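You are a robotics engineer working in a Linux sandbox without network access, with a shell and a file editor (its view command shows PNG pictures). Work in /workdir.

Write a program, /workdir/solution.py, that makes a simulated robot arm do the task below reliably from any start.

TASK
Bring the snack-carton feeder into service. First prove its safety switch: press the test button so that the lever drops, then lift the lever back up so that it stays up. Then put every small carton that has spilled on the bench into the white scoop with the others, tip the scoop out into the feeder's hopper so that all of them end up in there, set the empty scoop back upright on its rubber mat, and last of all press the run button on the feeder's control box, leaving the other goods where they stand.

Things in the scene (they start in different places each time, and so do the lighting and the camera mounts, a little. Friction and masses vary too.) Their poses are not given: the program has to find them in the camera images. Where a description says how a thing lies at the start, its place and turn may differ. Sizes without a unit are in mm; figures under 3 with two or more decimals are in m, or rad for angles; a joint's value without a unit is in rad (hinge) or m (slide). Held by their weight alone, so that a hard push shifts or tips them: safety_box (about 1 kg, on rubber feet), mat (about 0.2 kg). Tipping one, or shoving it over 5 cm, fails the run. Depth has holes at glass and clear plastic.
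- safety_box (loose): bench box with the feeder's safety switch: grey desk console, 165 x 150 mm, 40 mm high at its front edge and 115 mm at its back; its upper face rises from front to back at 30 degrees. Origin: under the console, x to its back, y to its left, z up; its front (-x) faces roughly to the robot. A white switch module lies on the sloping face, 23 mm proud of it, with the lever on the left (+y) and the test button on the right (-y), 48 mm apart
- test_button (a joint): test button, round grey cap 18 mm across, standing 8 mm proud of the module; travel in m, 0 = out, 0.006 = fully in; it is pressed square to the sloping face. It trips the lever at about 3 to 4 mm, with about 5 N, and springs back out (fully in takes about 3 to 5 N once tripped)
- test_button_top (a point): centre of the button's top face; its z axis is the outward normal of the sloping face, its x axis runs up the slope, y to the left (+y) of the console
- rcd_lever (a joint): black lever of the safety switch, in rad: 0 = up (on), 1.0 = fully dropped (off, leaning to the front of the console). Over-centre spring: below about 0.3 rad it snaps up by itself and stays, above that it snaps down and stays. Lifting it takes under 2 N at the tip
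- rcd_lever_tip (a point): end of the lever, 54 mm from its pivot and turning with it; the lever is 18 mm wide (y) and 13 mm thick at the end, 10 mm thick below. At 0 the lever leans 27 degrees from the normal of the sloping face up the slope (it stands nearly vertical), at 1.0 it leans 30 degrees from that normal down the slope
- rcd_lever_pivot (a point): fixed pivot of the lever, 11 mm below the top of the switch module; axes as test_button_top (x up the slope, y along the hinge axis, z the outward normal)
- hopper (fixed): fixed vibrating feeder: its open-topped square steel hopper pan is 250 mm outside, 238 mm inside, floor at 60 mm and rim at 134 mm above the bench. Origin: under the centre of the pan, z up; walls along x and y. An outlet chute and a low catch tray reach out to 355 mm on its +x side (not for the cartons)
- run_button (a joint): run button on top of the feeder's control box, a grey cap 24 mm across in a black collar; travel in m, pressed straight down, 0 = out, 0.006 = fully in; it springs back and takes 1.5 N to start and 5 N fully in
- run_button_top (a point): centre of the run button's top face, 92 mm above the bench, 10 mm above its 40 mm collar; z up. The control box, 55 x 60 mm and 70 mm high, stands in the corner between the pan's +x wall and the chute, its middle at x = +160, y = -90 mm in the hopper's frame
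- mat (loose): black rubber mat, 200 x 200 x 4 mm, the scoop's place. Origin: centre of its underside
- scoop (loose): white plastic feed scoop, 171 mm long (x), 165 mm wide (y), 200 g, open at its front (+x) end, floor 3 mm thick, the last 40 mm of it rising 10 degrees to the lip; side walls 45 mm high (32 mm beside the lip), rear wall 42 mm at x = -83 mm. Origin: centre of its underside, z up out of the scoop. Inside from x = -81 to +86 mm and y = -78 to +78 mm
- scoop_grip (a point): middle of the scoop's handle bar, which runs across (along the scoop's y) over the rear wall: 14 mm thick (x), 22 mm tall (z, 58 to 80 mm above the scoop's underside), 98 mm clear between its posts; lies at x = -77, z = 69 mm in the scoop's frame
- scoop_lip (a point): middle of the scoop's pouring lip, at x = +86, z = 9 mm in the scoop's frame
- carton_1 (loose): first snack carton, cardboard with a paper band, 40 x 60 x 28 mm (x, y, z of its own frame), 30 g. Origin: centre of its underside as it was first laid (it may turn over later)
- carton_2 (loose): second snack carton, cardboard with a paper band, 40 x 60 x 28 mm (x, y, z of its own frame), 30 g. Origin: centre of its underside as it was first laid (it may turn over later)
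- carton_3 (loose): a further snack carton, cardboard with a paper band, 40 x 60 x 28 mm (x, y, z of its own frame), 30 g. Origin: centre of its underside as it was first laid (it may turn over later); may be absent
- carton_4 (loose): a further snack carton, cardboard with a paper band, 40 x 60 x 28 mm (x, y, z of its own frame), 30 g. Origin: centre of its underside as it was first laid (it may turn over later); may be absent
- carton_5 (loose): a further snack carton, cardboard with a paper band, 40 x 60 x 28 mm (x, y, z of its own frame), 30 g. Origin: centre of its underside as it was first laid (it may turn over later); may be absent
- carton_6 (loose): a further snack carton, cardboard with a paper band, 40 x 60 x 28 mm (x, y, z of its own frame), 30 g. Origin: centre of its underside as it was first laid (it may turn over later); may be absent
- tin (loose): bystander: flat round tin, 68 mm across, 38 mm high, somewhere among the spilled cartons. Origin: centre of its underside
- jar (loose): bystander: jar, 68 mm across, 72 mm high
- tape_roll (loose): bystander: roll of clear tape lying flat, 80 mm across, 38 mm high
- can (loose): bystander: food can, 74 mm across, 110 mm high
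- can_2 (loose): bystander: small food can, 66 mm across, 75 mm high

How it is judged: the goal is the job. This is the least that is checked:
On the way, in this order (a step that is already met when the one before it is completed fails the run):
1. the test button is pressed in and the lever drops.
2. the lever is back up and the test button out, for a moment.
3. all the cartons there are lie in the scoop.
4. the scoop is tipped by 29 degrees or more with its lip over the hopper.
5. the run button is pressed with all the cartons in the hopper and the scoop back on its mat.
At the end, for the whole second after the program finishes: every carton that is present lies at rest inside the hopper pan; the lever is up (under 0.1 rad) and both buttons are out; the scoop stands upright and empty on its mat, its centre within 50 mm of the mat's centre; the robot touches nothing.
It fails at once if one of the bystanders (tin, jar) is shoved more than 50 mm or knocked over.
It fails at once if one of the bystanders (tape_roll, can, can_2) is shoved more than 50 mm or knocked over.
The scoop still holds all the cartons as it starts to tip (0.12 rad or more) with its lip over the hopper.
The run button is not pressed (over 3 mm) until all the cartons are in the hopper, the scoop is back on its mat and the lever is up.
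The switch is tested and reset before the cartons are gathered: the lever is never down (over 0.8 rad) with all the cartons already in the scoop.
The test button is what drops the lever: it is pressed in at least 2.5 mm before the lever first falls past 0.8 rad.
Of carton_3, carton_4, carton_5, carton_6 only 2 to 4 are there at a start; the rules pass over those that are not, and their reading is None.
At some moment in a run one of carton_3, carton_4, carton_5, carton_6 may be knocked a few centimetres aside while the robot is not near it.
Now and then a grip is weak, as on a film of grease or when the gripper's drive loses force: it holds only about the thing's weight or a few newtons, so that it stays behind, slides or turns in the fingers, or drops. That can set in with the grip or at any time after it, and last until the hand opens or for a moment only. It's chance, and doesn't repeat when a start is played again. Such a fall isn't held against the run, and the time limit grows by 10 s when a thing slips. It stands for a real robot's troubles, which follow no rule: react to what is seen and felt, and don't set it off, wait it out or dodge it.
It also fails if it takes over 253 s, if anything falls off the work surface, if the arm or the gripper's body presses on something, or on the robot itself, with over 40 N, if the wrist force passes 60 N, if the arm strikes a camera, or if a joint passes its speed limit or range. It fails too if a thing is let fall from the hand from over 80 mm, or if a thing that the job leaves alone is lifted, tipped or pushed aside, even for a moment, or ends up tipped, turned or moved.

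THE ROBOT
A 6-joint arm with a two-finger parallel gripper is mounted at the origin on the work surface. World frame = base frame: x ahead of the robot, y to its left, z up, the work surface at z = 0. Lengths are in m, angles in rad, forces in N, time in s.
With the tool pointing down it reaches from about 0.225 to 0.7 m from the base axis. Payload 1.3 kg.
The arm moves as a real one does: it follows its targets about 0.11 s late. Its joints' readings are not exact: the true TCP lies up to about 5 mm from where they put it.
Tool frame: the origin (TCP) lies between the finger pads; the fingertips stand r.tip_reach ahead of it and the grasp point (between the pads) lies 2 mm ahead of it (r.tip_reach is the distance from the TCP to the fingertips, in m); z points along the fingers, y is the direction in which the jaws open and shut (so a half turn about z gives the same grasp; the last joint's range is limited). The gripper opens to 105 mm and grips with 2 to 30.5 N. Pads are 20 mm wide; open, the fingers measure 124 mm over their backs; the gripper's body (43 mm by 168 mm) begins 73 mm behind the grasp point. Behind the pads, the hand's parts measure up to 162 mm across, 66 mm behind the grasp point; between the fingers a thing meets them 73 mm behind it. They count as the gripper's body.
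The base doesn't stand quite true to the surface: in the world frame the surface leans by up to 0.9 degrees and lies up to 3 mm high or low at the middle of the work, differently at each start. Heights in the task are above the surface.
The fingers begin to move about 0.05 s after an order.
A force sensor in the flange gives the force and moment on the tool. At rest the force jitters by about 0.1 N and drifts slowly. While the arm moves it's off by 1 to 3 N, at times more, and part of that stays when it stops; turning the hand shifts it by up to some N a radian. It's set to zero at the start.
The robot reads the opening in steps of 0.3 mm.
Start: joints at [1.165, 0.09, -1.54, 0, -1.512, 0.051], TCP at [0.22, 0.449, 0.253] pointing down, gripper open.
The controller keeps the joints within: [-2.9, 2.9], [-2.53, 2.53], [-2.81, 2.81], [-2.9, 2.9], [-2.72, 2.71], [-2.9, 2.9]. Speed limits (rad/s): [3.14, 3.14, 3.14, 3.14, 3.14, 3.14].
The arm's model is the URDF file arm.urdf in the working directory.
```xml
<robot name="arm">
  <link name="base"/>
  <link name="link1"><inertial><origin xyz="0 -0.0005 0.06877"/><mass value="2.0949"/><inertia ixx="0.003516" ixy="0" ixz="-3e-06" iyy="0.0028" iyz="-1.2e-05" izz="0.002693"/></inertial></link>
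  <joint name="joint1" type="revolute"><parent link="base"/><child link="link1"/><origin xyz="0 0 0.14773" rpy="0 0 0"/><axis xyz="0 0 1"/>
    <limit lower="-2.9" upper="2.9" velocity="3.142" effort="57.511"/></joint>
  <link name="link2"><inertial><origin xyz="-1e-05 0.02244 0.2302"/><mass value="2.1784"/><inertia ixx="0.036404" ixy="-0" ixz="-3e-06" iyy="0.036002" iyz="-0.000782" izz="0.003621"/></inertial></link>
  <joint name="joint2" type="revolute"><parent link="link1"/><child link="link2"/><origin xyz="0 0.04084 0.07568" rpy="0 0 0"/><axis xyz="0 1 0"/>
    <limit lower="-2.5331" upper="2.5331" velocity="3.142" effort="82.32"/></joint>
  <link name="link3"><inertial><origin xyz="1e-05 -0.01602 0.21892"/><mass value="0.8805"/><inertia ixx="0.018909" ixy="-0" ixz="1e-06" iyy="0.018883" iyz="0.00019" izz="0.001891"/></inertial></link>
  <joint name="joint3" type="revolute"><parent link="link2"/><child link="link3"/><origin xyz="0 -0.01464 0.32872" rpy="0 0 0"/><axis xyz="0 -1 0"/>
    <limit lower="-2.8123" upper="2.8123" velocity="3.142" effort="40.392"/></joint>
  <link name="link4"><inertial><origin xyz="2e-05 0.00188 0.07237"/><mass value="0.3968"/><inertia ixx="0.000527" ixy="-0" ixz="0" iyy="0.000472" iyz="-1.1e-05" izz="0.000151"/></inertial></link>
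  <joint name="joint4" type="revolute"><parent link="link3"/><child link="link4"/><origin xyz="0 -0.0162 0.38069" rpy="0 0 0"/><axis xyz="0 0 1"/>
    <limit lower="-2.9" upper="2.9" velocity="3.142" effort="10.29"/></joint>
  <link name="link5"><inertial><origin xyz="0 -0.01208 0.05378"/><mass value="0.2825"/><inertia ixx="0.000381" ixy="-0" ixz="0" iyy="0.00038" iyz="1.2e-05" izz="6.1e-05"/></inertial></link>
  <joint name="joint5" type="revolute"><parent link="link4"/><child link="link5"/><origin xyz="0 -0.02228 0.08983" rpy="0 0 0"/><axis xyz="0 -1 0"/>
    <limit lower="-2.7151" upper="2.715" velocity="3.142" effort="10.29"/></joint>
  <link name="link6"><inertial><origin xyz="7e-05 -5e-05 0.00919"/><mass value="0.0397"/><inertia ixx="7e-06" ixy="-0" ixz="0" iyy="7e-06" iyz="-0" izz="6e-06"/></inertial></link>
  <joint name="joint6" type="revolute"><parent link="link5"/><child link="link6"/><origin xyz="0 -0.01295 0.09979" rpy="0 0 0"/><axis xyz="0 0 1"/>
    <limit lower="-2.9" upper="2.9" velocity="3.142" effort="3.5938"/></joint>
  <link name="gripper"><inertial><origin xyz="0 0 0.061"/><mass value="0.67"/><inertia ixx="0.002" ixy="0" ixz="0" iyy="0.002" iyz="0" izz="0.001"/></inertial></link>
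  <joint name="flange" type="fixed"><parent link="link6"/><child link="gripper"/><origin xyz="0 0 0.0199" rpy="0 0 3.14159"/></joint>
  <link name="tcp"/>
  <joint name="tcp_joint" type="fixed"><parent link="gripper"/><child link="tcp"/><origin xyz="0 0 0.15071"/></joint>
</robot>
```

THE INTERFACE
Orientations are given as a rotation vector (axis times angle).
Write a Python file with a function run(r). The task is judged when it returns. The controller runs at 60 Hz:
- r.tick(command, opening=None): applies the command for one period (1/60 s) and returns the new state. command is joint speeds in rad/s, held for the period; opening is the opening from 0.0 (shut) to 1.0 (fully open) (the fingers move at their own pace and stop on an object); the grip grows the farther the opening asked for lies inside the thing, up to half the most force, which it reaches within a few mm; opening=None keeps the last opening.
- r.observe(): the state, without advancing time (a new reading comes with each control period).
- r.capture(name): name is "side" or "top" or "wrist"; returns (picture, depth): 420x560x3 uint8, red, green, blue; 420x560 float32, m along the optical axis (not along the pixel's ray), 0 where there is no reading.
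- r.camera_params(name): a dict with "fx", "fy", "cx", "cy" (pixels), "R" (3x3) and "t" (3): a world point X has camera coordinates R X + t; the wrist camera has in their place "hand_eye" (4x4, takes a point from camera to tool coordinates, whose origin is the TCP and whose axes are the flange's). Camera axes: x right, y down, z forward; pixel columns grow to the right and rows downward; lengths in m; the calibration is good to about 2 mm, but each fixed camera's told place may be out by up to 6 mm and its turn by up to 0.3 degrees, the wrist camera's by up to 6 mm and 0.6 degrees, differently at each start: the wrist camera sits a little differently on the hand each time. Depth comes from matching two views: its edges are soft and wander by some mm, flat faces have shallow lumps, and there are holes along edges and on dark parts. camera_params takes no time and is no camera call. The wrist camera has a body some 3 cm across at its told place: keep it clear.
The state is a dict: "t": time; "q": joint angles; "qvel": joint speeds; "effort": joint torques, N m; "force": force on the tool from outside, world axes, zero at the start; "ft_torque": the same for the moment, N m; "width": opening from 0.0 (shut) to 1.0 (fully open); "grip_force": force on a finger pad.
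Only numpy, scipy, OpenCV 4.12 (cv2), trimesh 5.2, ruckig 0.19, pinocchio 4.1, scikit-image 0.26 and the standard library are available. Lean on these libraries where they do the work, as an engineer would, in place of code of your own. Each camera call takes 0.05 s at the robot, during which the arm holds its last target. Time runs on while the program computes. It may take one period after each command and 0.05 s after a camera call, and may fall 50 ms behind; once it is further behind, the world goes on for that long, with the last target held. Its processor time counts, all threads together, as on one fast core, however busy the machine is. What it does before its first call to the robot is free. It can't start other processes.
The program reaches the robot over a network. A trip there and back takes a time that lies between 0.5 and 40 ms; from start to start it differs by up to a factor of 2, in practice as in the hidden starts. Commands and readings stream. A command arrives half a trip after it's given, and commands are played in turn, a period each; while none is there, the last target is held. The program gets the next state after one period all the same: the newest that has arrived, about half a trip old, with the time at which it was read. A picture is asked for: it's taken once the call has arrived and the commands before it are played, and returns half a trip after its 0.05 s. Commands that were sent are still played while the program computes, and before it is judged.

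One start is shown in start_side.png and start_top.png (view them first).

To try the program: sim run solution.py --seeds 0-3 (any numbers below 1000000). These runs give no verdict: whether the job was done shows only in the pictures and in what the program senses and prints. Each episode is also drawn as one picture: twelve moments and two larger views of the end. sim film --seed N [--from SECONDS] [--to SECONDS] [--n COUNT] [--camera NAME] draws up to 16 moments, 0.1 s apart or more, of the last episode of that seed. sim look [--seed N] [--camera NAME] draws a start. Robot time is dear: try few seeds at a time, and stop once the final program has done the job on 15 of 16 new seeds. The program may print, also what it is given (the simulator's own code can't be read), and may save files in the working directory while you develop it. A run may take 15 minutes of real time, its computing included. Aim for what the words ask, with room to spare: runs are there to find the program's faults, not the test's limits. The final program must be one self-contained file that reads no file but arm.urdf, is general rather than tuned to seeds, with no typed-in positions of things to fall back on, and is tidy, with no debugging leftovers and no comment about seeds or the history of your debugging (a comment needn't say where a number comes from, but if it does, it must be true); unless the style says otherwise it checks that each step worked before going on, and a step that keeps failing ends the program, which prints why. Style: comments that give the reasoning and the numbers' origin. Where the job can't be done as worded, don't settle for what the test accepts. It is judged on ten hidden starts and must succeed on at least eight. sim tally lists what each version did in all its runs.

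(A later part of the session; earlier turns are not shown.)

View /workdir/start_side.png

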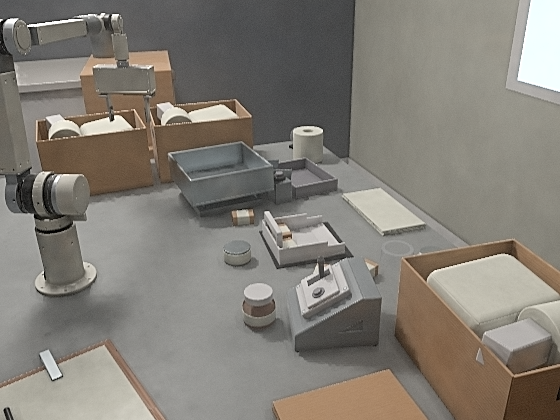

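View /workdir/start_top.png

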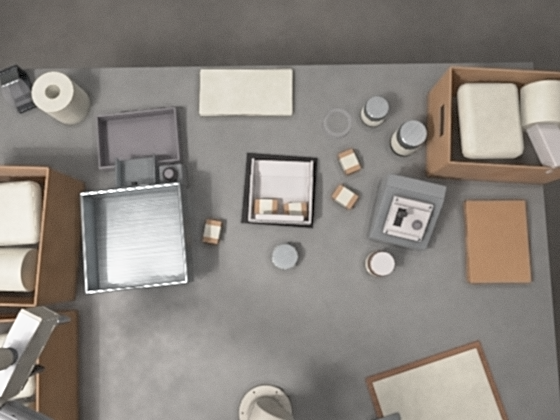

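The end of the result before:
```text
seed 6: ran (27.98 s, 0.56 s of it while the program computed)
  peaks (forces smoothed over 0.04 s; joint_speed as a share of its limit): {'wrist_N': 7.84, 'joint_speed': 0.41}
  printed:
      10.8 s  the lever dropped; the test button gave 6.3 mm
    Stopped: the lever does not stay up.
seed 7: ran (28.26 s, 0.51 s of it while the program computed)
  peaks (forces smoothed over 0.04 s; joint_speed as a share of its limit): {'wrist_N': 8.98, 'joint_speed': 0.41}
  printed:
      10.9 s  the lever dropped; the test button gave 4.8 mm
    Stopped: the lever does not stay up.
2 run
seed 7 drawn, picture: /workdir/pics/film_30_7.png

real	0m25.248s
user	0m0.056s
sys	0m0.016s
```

```bash
cd /workdir; cat > sv.py <<'E'
import pickle,sys,cv2,numpy as np
L=pickle.load(open(f'data/log{sys.argv[1]}.pkl','rb'));a,b=map(float,sys.argv[2:4])
I=[cv2.putText(v[0][...,::-1].copy(),f'{t:.1f}',(5,25),0,.9,(0,255,0),2) for t,v in L['views'] if a<=t<=b]
while len(I)%3:I.append(I[0]*0)
cv2.imwrite('m.png',np.vstack([np.hstack(I[i:i+3]) for i in range(0,len(I),3)]))
E
cat > st.py <<'E'
import pickle,sys,numpy as np,pinocchio as pin
np.set_printoptions(precision=2,suppress=True,linewidth=200)
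m=pin.buildModelFromUrdf('arm.urdf');da=m.createData()
L=pickle.load(open(f'data/log{sys.argv[1]}.pkl','rb'));a,b=map(float,sys.argv[2:4])
for s,o in [x for x in L['ticks'] if a<=x[0]['t']<=b][::int(sys.argv[4])]:
    pin.framesForwardKinematics(m,da,s['q']);print(f"{s['t']:.2f}",(da.oMf[m.getFrameId('tcp')].translation*1000).round(1),s['force'],s['ft_torque'],f"{s['width']*105:.1f} {s['grip_force']:.1f}")
E
python sv.py 7 1 30; python st.py 7 6.3 16 10
```

View /workdir/m.png

```text
6.31 [ 449.2 -407.5  116.7] [-2.95 -3.1   1.66] [ 0.06  0.23 -0.06] 0.3 0.0
6.47 [ 449.4 -407.5  116.9] [-2.91 -3.33  2.05] [ 0.05  0.23 -0.07] 0.3 0.0
6.64 [ 449.5 -407.4  116.9] [-2.57 -3.22  1.93] [ 0.05  0.22 -0.06] 0.3 0.0
6.81 [ 449.5 -407.4  116.9] [-2.91 -3.3   2.08] [ 0.06  0.21 -0.07] 0.3 0.0
6.97 [ 449.8 -407.5  117.1] [-2.88 -3.5   2.4 ] [ 0.06  0.23 -0.06] 0.3 0.0
7.14 [ 450.  -407.5  115.8] [-2.35 -3.35  1.75] [ 0.05  0.23 -0.06] 0.3 0.0
7.31 [ 450.6 -407.8  114.7] [-2.34 -2.85  1.89] [ 0.06  0.22 -0.07] 0.3 0.0
7.47 [ 451.1 -408.   113.8] [-2.33 -2.54  1.42] [ 0.06  0.23 -0.05] 0.3 0.0
7.64 [ 451.6 -408.2  112.9] [-1.75 -2.88  1.65] [ 0.06  0.22 -0.06] 0.3 0.0
7.81 [ 452.  -408.5  112. ] [-2.15 -2.95  1.65] [ 0.06  0.22 -0.05] 0.3 0.0
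7.97 [ 452.5 -408.7  111.2] [-2.77 -3.14  1.85] [ 0.06  0.23 -0.06] 0.3 0.0
8.14 [ 452.9 -408.9  110.4] [-3.11 -3.18  1.85] [ 0.09  0.28 -0.05] 0.3 0.5
8.31 [ 453.3 -409.   109.6] [-3.6  -3.68  1.92] [ 0.14  0.3  -0.05] 0.3 0.7
8.47 [ 453.8 -409.2  108.9] [-5.1  -1.68  4.1 ] [0.3  0.44 0.01] 0.3 2.1
8.64 [ 454.2 -409.4  108. ] [-4.9  -1.59  3.54] [0.3  0.42 0.03] 0.3 1.9
8.81 [ 454.8 -409.6  106.9] [-3.73 -1.53  2.45] [0.26 0.33 0.02] 0.3 1.2
8.97 [ 455.3 -409.8  106. ] [-3.37 -1.22  2.81] [0.28 0.32 0.04] 0.3 1.3
9.14 [ 455.7 -409.9  105.2] [-3.85 -0.71  3.23] [0.33 0.32 0.08] 0.3 1.5
9.31 [ 456.  -410.2  105. ] [-7.88  1.16  6.49] [0.59 0.55 0.17] 0.3 4.1
9.47 [ 456.2 -410.4  105. ] [-8.08  1.35  6.99] [0.58 0.56 0.16] 0.3 4.1
9.64 [ 456.2 -410.4  105. ] [-7.9   1.49  7.06] [0.59 0.56 0.17] 0.3 4.1
9.81 [ 453.1 -408.3  112.1] [-1.85 -4.1   0.45] [ 0.05  0.22 -0.07] 0.3 0.0
9.97 [ 442.9 -403.1  132.7] [-2.2  -3.38 -0.  ] [ 0.05  0.25 -0.06] 0.3 0.0
10.14 [ 432.6 -398.8  153.6] [-2.78 -3.03  0.52] [ 0.05  0.26 -0.07] 0.3 0.0
10.31 [ 426.6 -396.6  163.5] [-2.59 -3.27  1.23] [ 0.04  0.24 -0.08] 0.3 0.0
10.47 [ 423.5 -394.7  164.3] [-2.12 -3.87  0.06] [ 0.03  0.24 -0.08] 0.3 0.0
10.64 [ 416.1 -379.2  173.5] [-3.15 -3.23  2.13] [ 0.06  0.24 -0.07] 0.3 0.0
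10.81 [ 412.1 -367.1  182.4] [-3.08 -3.07  1.33] [ 0.06  0.24 -0.06] 0.3 0.0
11.03 [ 412.2 -365.8  182.6] [-1.76 -2.83  0.62] [ 0.06  0.24 -0.06] 0.3 0.0
11.19 [ 412.4 -365.5  182.6] [-2.   -2.93  0.96] [ 0.05  0.23 -0.06] 0.3 0.0
11.36 [ 412.5 -365.2  182.4] [-1.82 -3.71  1.39] [ 0.03  0.23 -0.09] 0.3 0.0
11.53 [ 412.1 -358.7  171. ] [-3.23 -4.59  1.5 ] [ 0.01  0.22 -0.1 ] 0.3 0.0
11.69 [ 409.9 -343.   145.4] [-2.95 -2.99  1.1 ] [ 0.08  0.26 -0.07] 0.3 0.0
11.86 [ 409.5 -337.2  136.2] [-3.21 -2.9   0.76] [ 0.07  0.26 -0.07] 0.3 0.0
12.03 [ 411.6 -338.9  135.5] [-2.24 -3.25  1.89] [ 0.05  0.23 -0.07] 0.3 0.0
12.19 [ 418.4 -341.7  121. ] [-1.89 -3.48  1.57] [ 0.05  0.24 -0.07] 0.3 0.0
12.36 [ 425.5 -344.7  106.1] [-2.31 -3.81  0.79] [ 0.06  0.24 -0.07] 0.3 0.0
12.53 [ 428.  -345.8  102.2] [-2.83 -3.5   1.15] [ 0.05  0.24 -0.07] 0.3 0.0
12.69 [ 428.3 -346.1  102.6] [-2.72 -2.43  1.3 ] [ 0.06  0.24 -0.05] 0.3 0.0
12.86 [ 428.4 -346.1  102.7] [-1.96 -2.75  1.26] [ 0.06  0.23 -0.05] 0.3 0.0
13.03 [ 428.4 -346.1  102.7] [-2.66 -2.4   1.22] [ 0.07  0.24 -0.06] 0.3 0.0
13.19 [ 431.9 -347.9  105.5] [-2.27 -3.86  0.65] [ 0.05  0.24 -0.08] 0.3 0.0
13.36 [ 436.4 -349.8  108.2] [-3.07 -3.09  0.48] [ 0.06  0.26 -0.06] 0.3 0.0
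13.53 [ 439.5 -350.9  109.1] [-7.37 -1.38  1.71] [ 0.34  0.79 -0.03] 0.3 1.8
13.69 [ 444.9 -353.2  112.9] [-7.5  -1.35  2.02] [ 0.35  0.76 -0.01] 0.3 1.7
13.86 [ 450.4 -355.8  117. ] [-4.76 -2.54  1.14] [ 0.17  0.48 -0.06] 0.3 0.8
14.03 [ 455.1 -357.8  119.9] [-3.66 -2.15  0.74] [ 0.12  0.4  -0.06] 0.3 0.5
14.19 [ 459.5 -359.7  122.6] [-4.31 -3.69  1.88] [ 0.09  0.35 -0.08] 0.3 0.3
14.36 [ 464.  -361.6  125.3] [-3.51 -4.22  0.37] [ 0.08  0.33 -0.09] 0.3 0.2
14.53 [ 468.5 -363.6  128.2] [-3.11 -2.81  0.24] [ 0.06  0.25 -0.06] 0.3 0.0
14.69 [ 469.1 -363.8  128.5] [-3.12 -3.89  0.06] [ 0.05  0.27 -0.08] 0.3 0.0
14.86 [ 468.5 -363.3  128.5] [-1.75 -4.37  0.95] [ 0.02  0.24 -0.09] 0.3 0.0
15.03 [ 455.9 -356.7  132.1] [-2.37 -3.4   0.11] [ 0.07  0.29 -0.07] 0.3 0.2
15.19 [ 436.2 -348.3  140.8] [-2.12 -2.86  1.45] [ 0.05  0.24 -0.08] 0.3 0.0
15.36 [ 422.2 -342.4  147.1] [-2.53 -3.68  0.96] [ 0.06  0.26 -0.08] 0.3 0.0
15.53 [ 418.7 -341.5  148.5] [-2.75 -3.18  0.95] [ 0.04  0.22 -0.06] 0.3 0.0
15.69 [ 414.9 -348.4  157.6] [-2.84 -3.32 -0.82] [ 0.08  0.28 -0.07] 0.3 0.0
15.86 [ 414.2 -363.7  181.9] [-2.43 -3.26  2.18] [ 0.01  0.22 -0.09] 0.3 0.0
```

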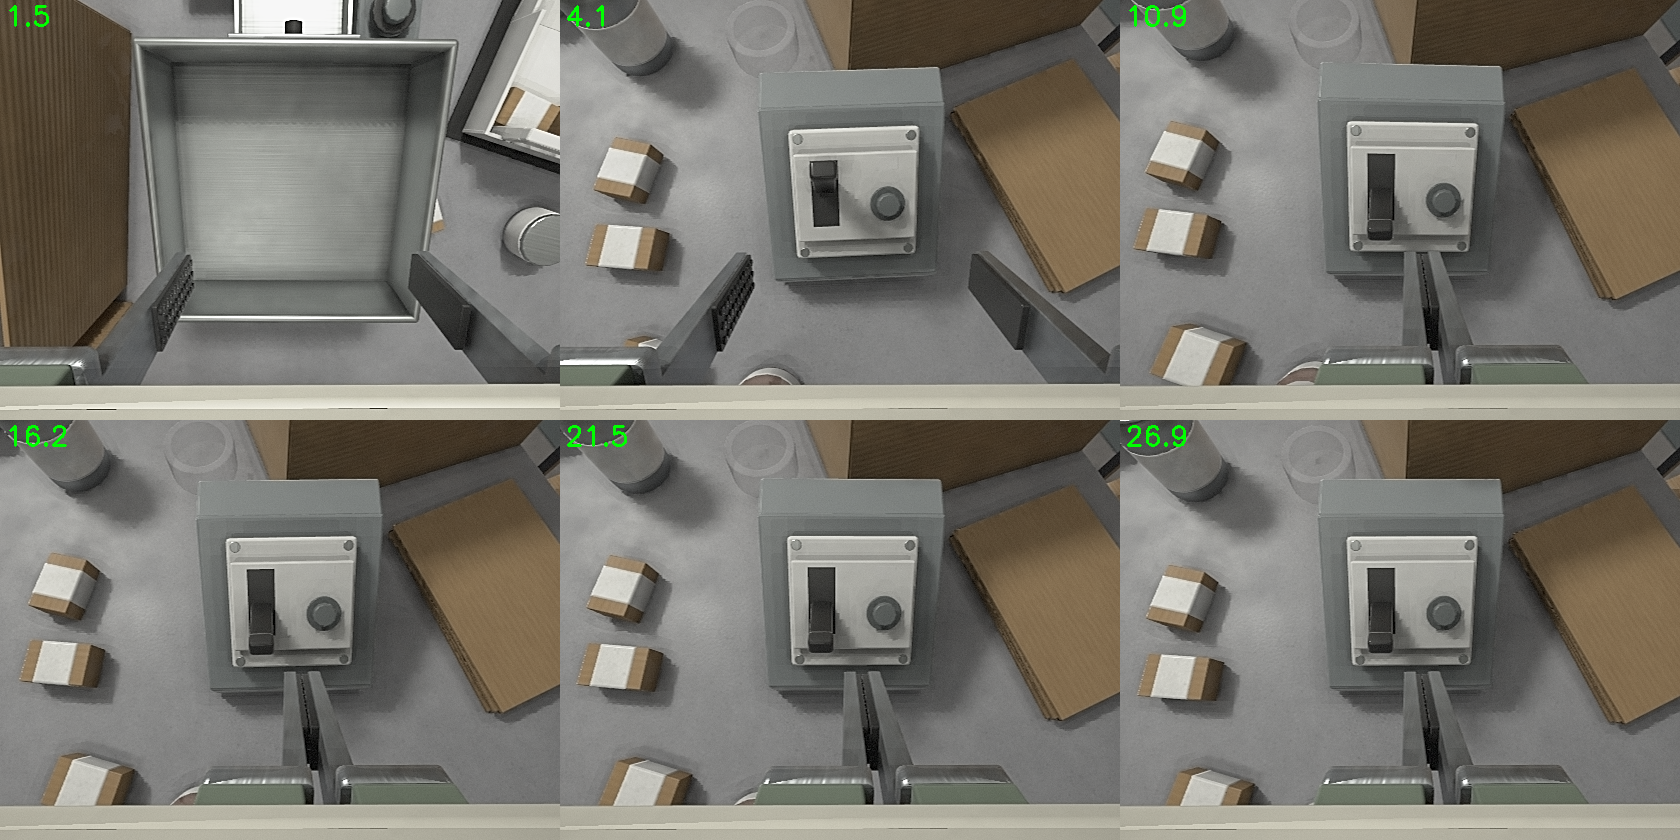

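```bash
cd /workdir; sim film --seed 7 --from 13.8 --to 15.4 --n 16 --camera wrist; cp $(ls -t pics/* | head -1) m.png;  python st.py 7 14.1 15.3 2
```

View /workdir/m.png

```text
picture: /workdir/pics/part_0_7.png
14.11 [ 457.3 -358.8  121.2] [-3.61 -3.25  0.62] [ 0.11  0.37 -0.06] 0.3 0.4
14.14 [ 458.2 -359.1  121.8] [-4.17 -3.42  1.08] [ 0.09  0.38 -0.08] 0.3 0.4
14.18 [ 459.1 -359.5  122.3] [-4.38 -3.72  1.38] [ 0.1   0.36 -0.07] 0.3 0.3
14.21 [ 460.  -359.9  122.9] [-4.74 -3.59  1.29] [ 0.09  0.36 -0.07] 0.3 0.3
14.24 [ 460.9 -360.3  123.4] [-4.31 -3.04  1.66] [ 0.09  0.33 -0.06] 0.3 0.3
14.28 [ 461.8 -360.7  124. ] [-3.94 -3.11  1.59] [ 0.09  0.32 -0.06] 0.3 0.3
14.31 [ 462.7 -361.   124.5] [-3.6  -2.76  1.02] [ 0.09  0.33 -0.06] 0.3 0.3
14.34 [ 463.6 -361.4  125.1] [-3.18 -3.66  0.99] [ 0.08  0.32 -0.07] 0.3 0.2
14.38 [ 464.5 -361.8  125.6] [-3.11 -3.77 -0.07] [ 0.07  0.33 -0.08] 0.3 0.2
14.41 [ 465.4 -362.2  126.2] [-2.75 -3.14  0.99] [ 0.07  0.3  -0.07] 0.3 0.2
14.44 [ 466.3 -362.6  126.7] [-2.85 -3.49  0.36] [ 0.07  0.29 -0.07] 0.3 0.1
14.47 [ 467.2 -363.   127.3] [-3.18 -3.36  0.95] [ 0.08  0.27 -0.07] 0.3 0.1
14.51 [ 468.1 -363.4  127.9] [-2.86 -3.37  0.82] [ 0.07  0.26 -0.06] 0.3 0.1
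14.54 [ 468.8 -363.7  128.4] [-2.57 -3.56  0.68] [ 0.06  0.24 -0.07] 0.3 0.0
14.57 [ 469.1 -363.8  128.6] [-3.   -3.71  0.49] [ 0.04  0.25 -0.08] 0.3 0.0
14.61 [ 469.2 -363.9  128.6] [-2.91 -3.75 -0.09] [ 0.05  0.26 -0.07] 0.3 0.0
14.64 [ 469.2 -363.8  128.5] [-3.1  -3.58 -0.15] [ 0.06  0.27 -0.07] 0.3 0.0
14.68 [ 469.1 -363.8  128.5] [-3.43 -3.63  0.12] [ 0.05  0.28 -0.08] 0.3 0.0
14.71 [ 469.1 -363.8  128.5] [-3.2  -4.3   0.14] [ 0.05  0.26 -0.08] 0.3 0.0
14.74 [ 469.1 -363.8  128.5] [-3.23 -3.67  0.11] [ 0.06  0.28 -0.07] 0.3 0.0
14.78 [ 469.1 -363.8  128.5] [-3.08 -3.74  0.5 ] [ 0.05  0.27 -0.09] 0.3 0.0
14.81 [ 469.  -363.7  128.4] [-3.19 -3.56  0.38] [ 0.04  0.27 -0.09] 0.3 0.0
14.84 [ 468.8 -363.5  128.4] [-2.15 -4.39  0.06] [ 0.02  0.25 -0.09] 0.3 0.0
14.88 [ 468.1 -362.9  128.5] [-1.84 -4.25  0.8 ] [ 0.03  0.24 -0.09] 0.3 0.0
14.91 [ 466.5 -361.8  128.9] [-1.17 -3.52  1.82] [ 0.05  0.23 -0.07] 0.3 0.1
14.94 [ 464.2 -360.6  129.4] [-1.38 -3.92  1.2 ] [ 0.06  0.26 -0.08] 0.3 0.1
14.97 [ 461.2 -359.1  130.3] [-2.3  -4.28  0.51] [ 0.07  0.29 -0.07] 0.3 0.1
15.01 [ 457.8 -357.5  131.4] [-1.95 -3.47  0.57] [ 0.07  0.29 -0.06] 0.3 0.2
15.04 [ 454.  -355.9  132.8] [-2.42 -3.41  0.96] [ 0.08  0.3  -0.06] 0.3 0.2
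15.07 [ 450.1 -354.1  134.4] [-1.82 -3.54  0.94] [ 0.06  0.24 -0.07] 0.3 0.0
15.11 [ 446.1 -352.5  136.2] [-1.85 -4.33  1.22] [ 0.04  0.23 -0.09] 0.3 0.0
15.14 [ 442.1 -350.8  138.1] [-1.84 -3.01  0.68] [ 0.06  0.24 -0.06] 0.3 0.0
15.18 [ 438.1 -349.1  140. ] [-2.24 -3.33  0.02] [ 0.04  0.26 -0.09] 0.3 0.0
15.21 [ 434.3 -347.5  141.7] [-2.12 -3.43  0.23] [ 0.06  0.27 -0.07] 0.3 0.0
15.24 [ 430.9 -346.   143.2] [-2.69 -3.58  0.93] [ 0.05  0.26 -0.07] 0.3 0.0
15.28 [ 427.8 -344.7  144.6] [-2.46 -3.7   0.82] [ 0.06  0.26 -0.07] 0.3 0.0
```

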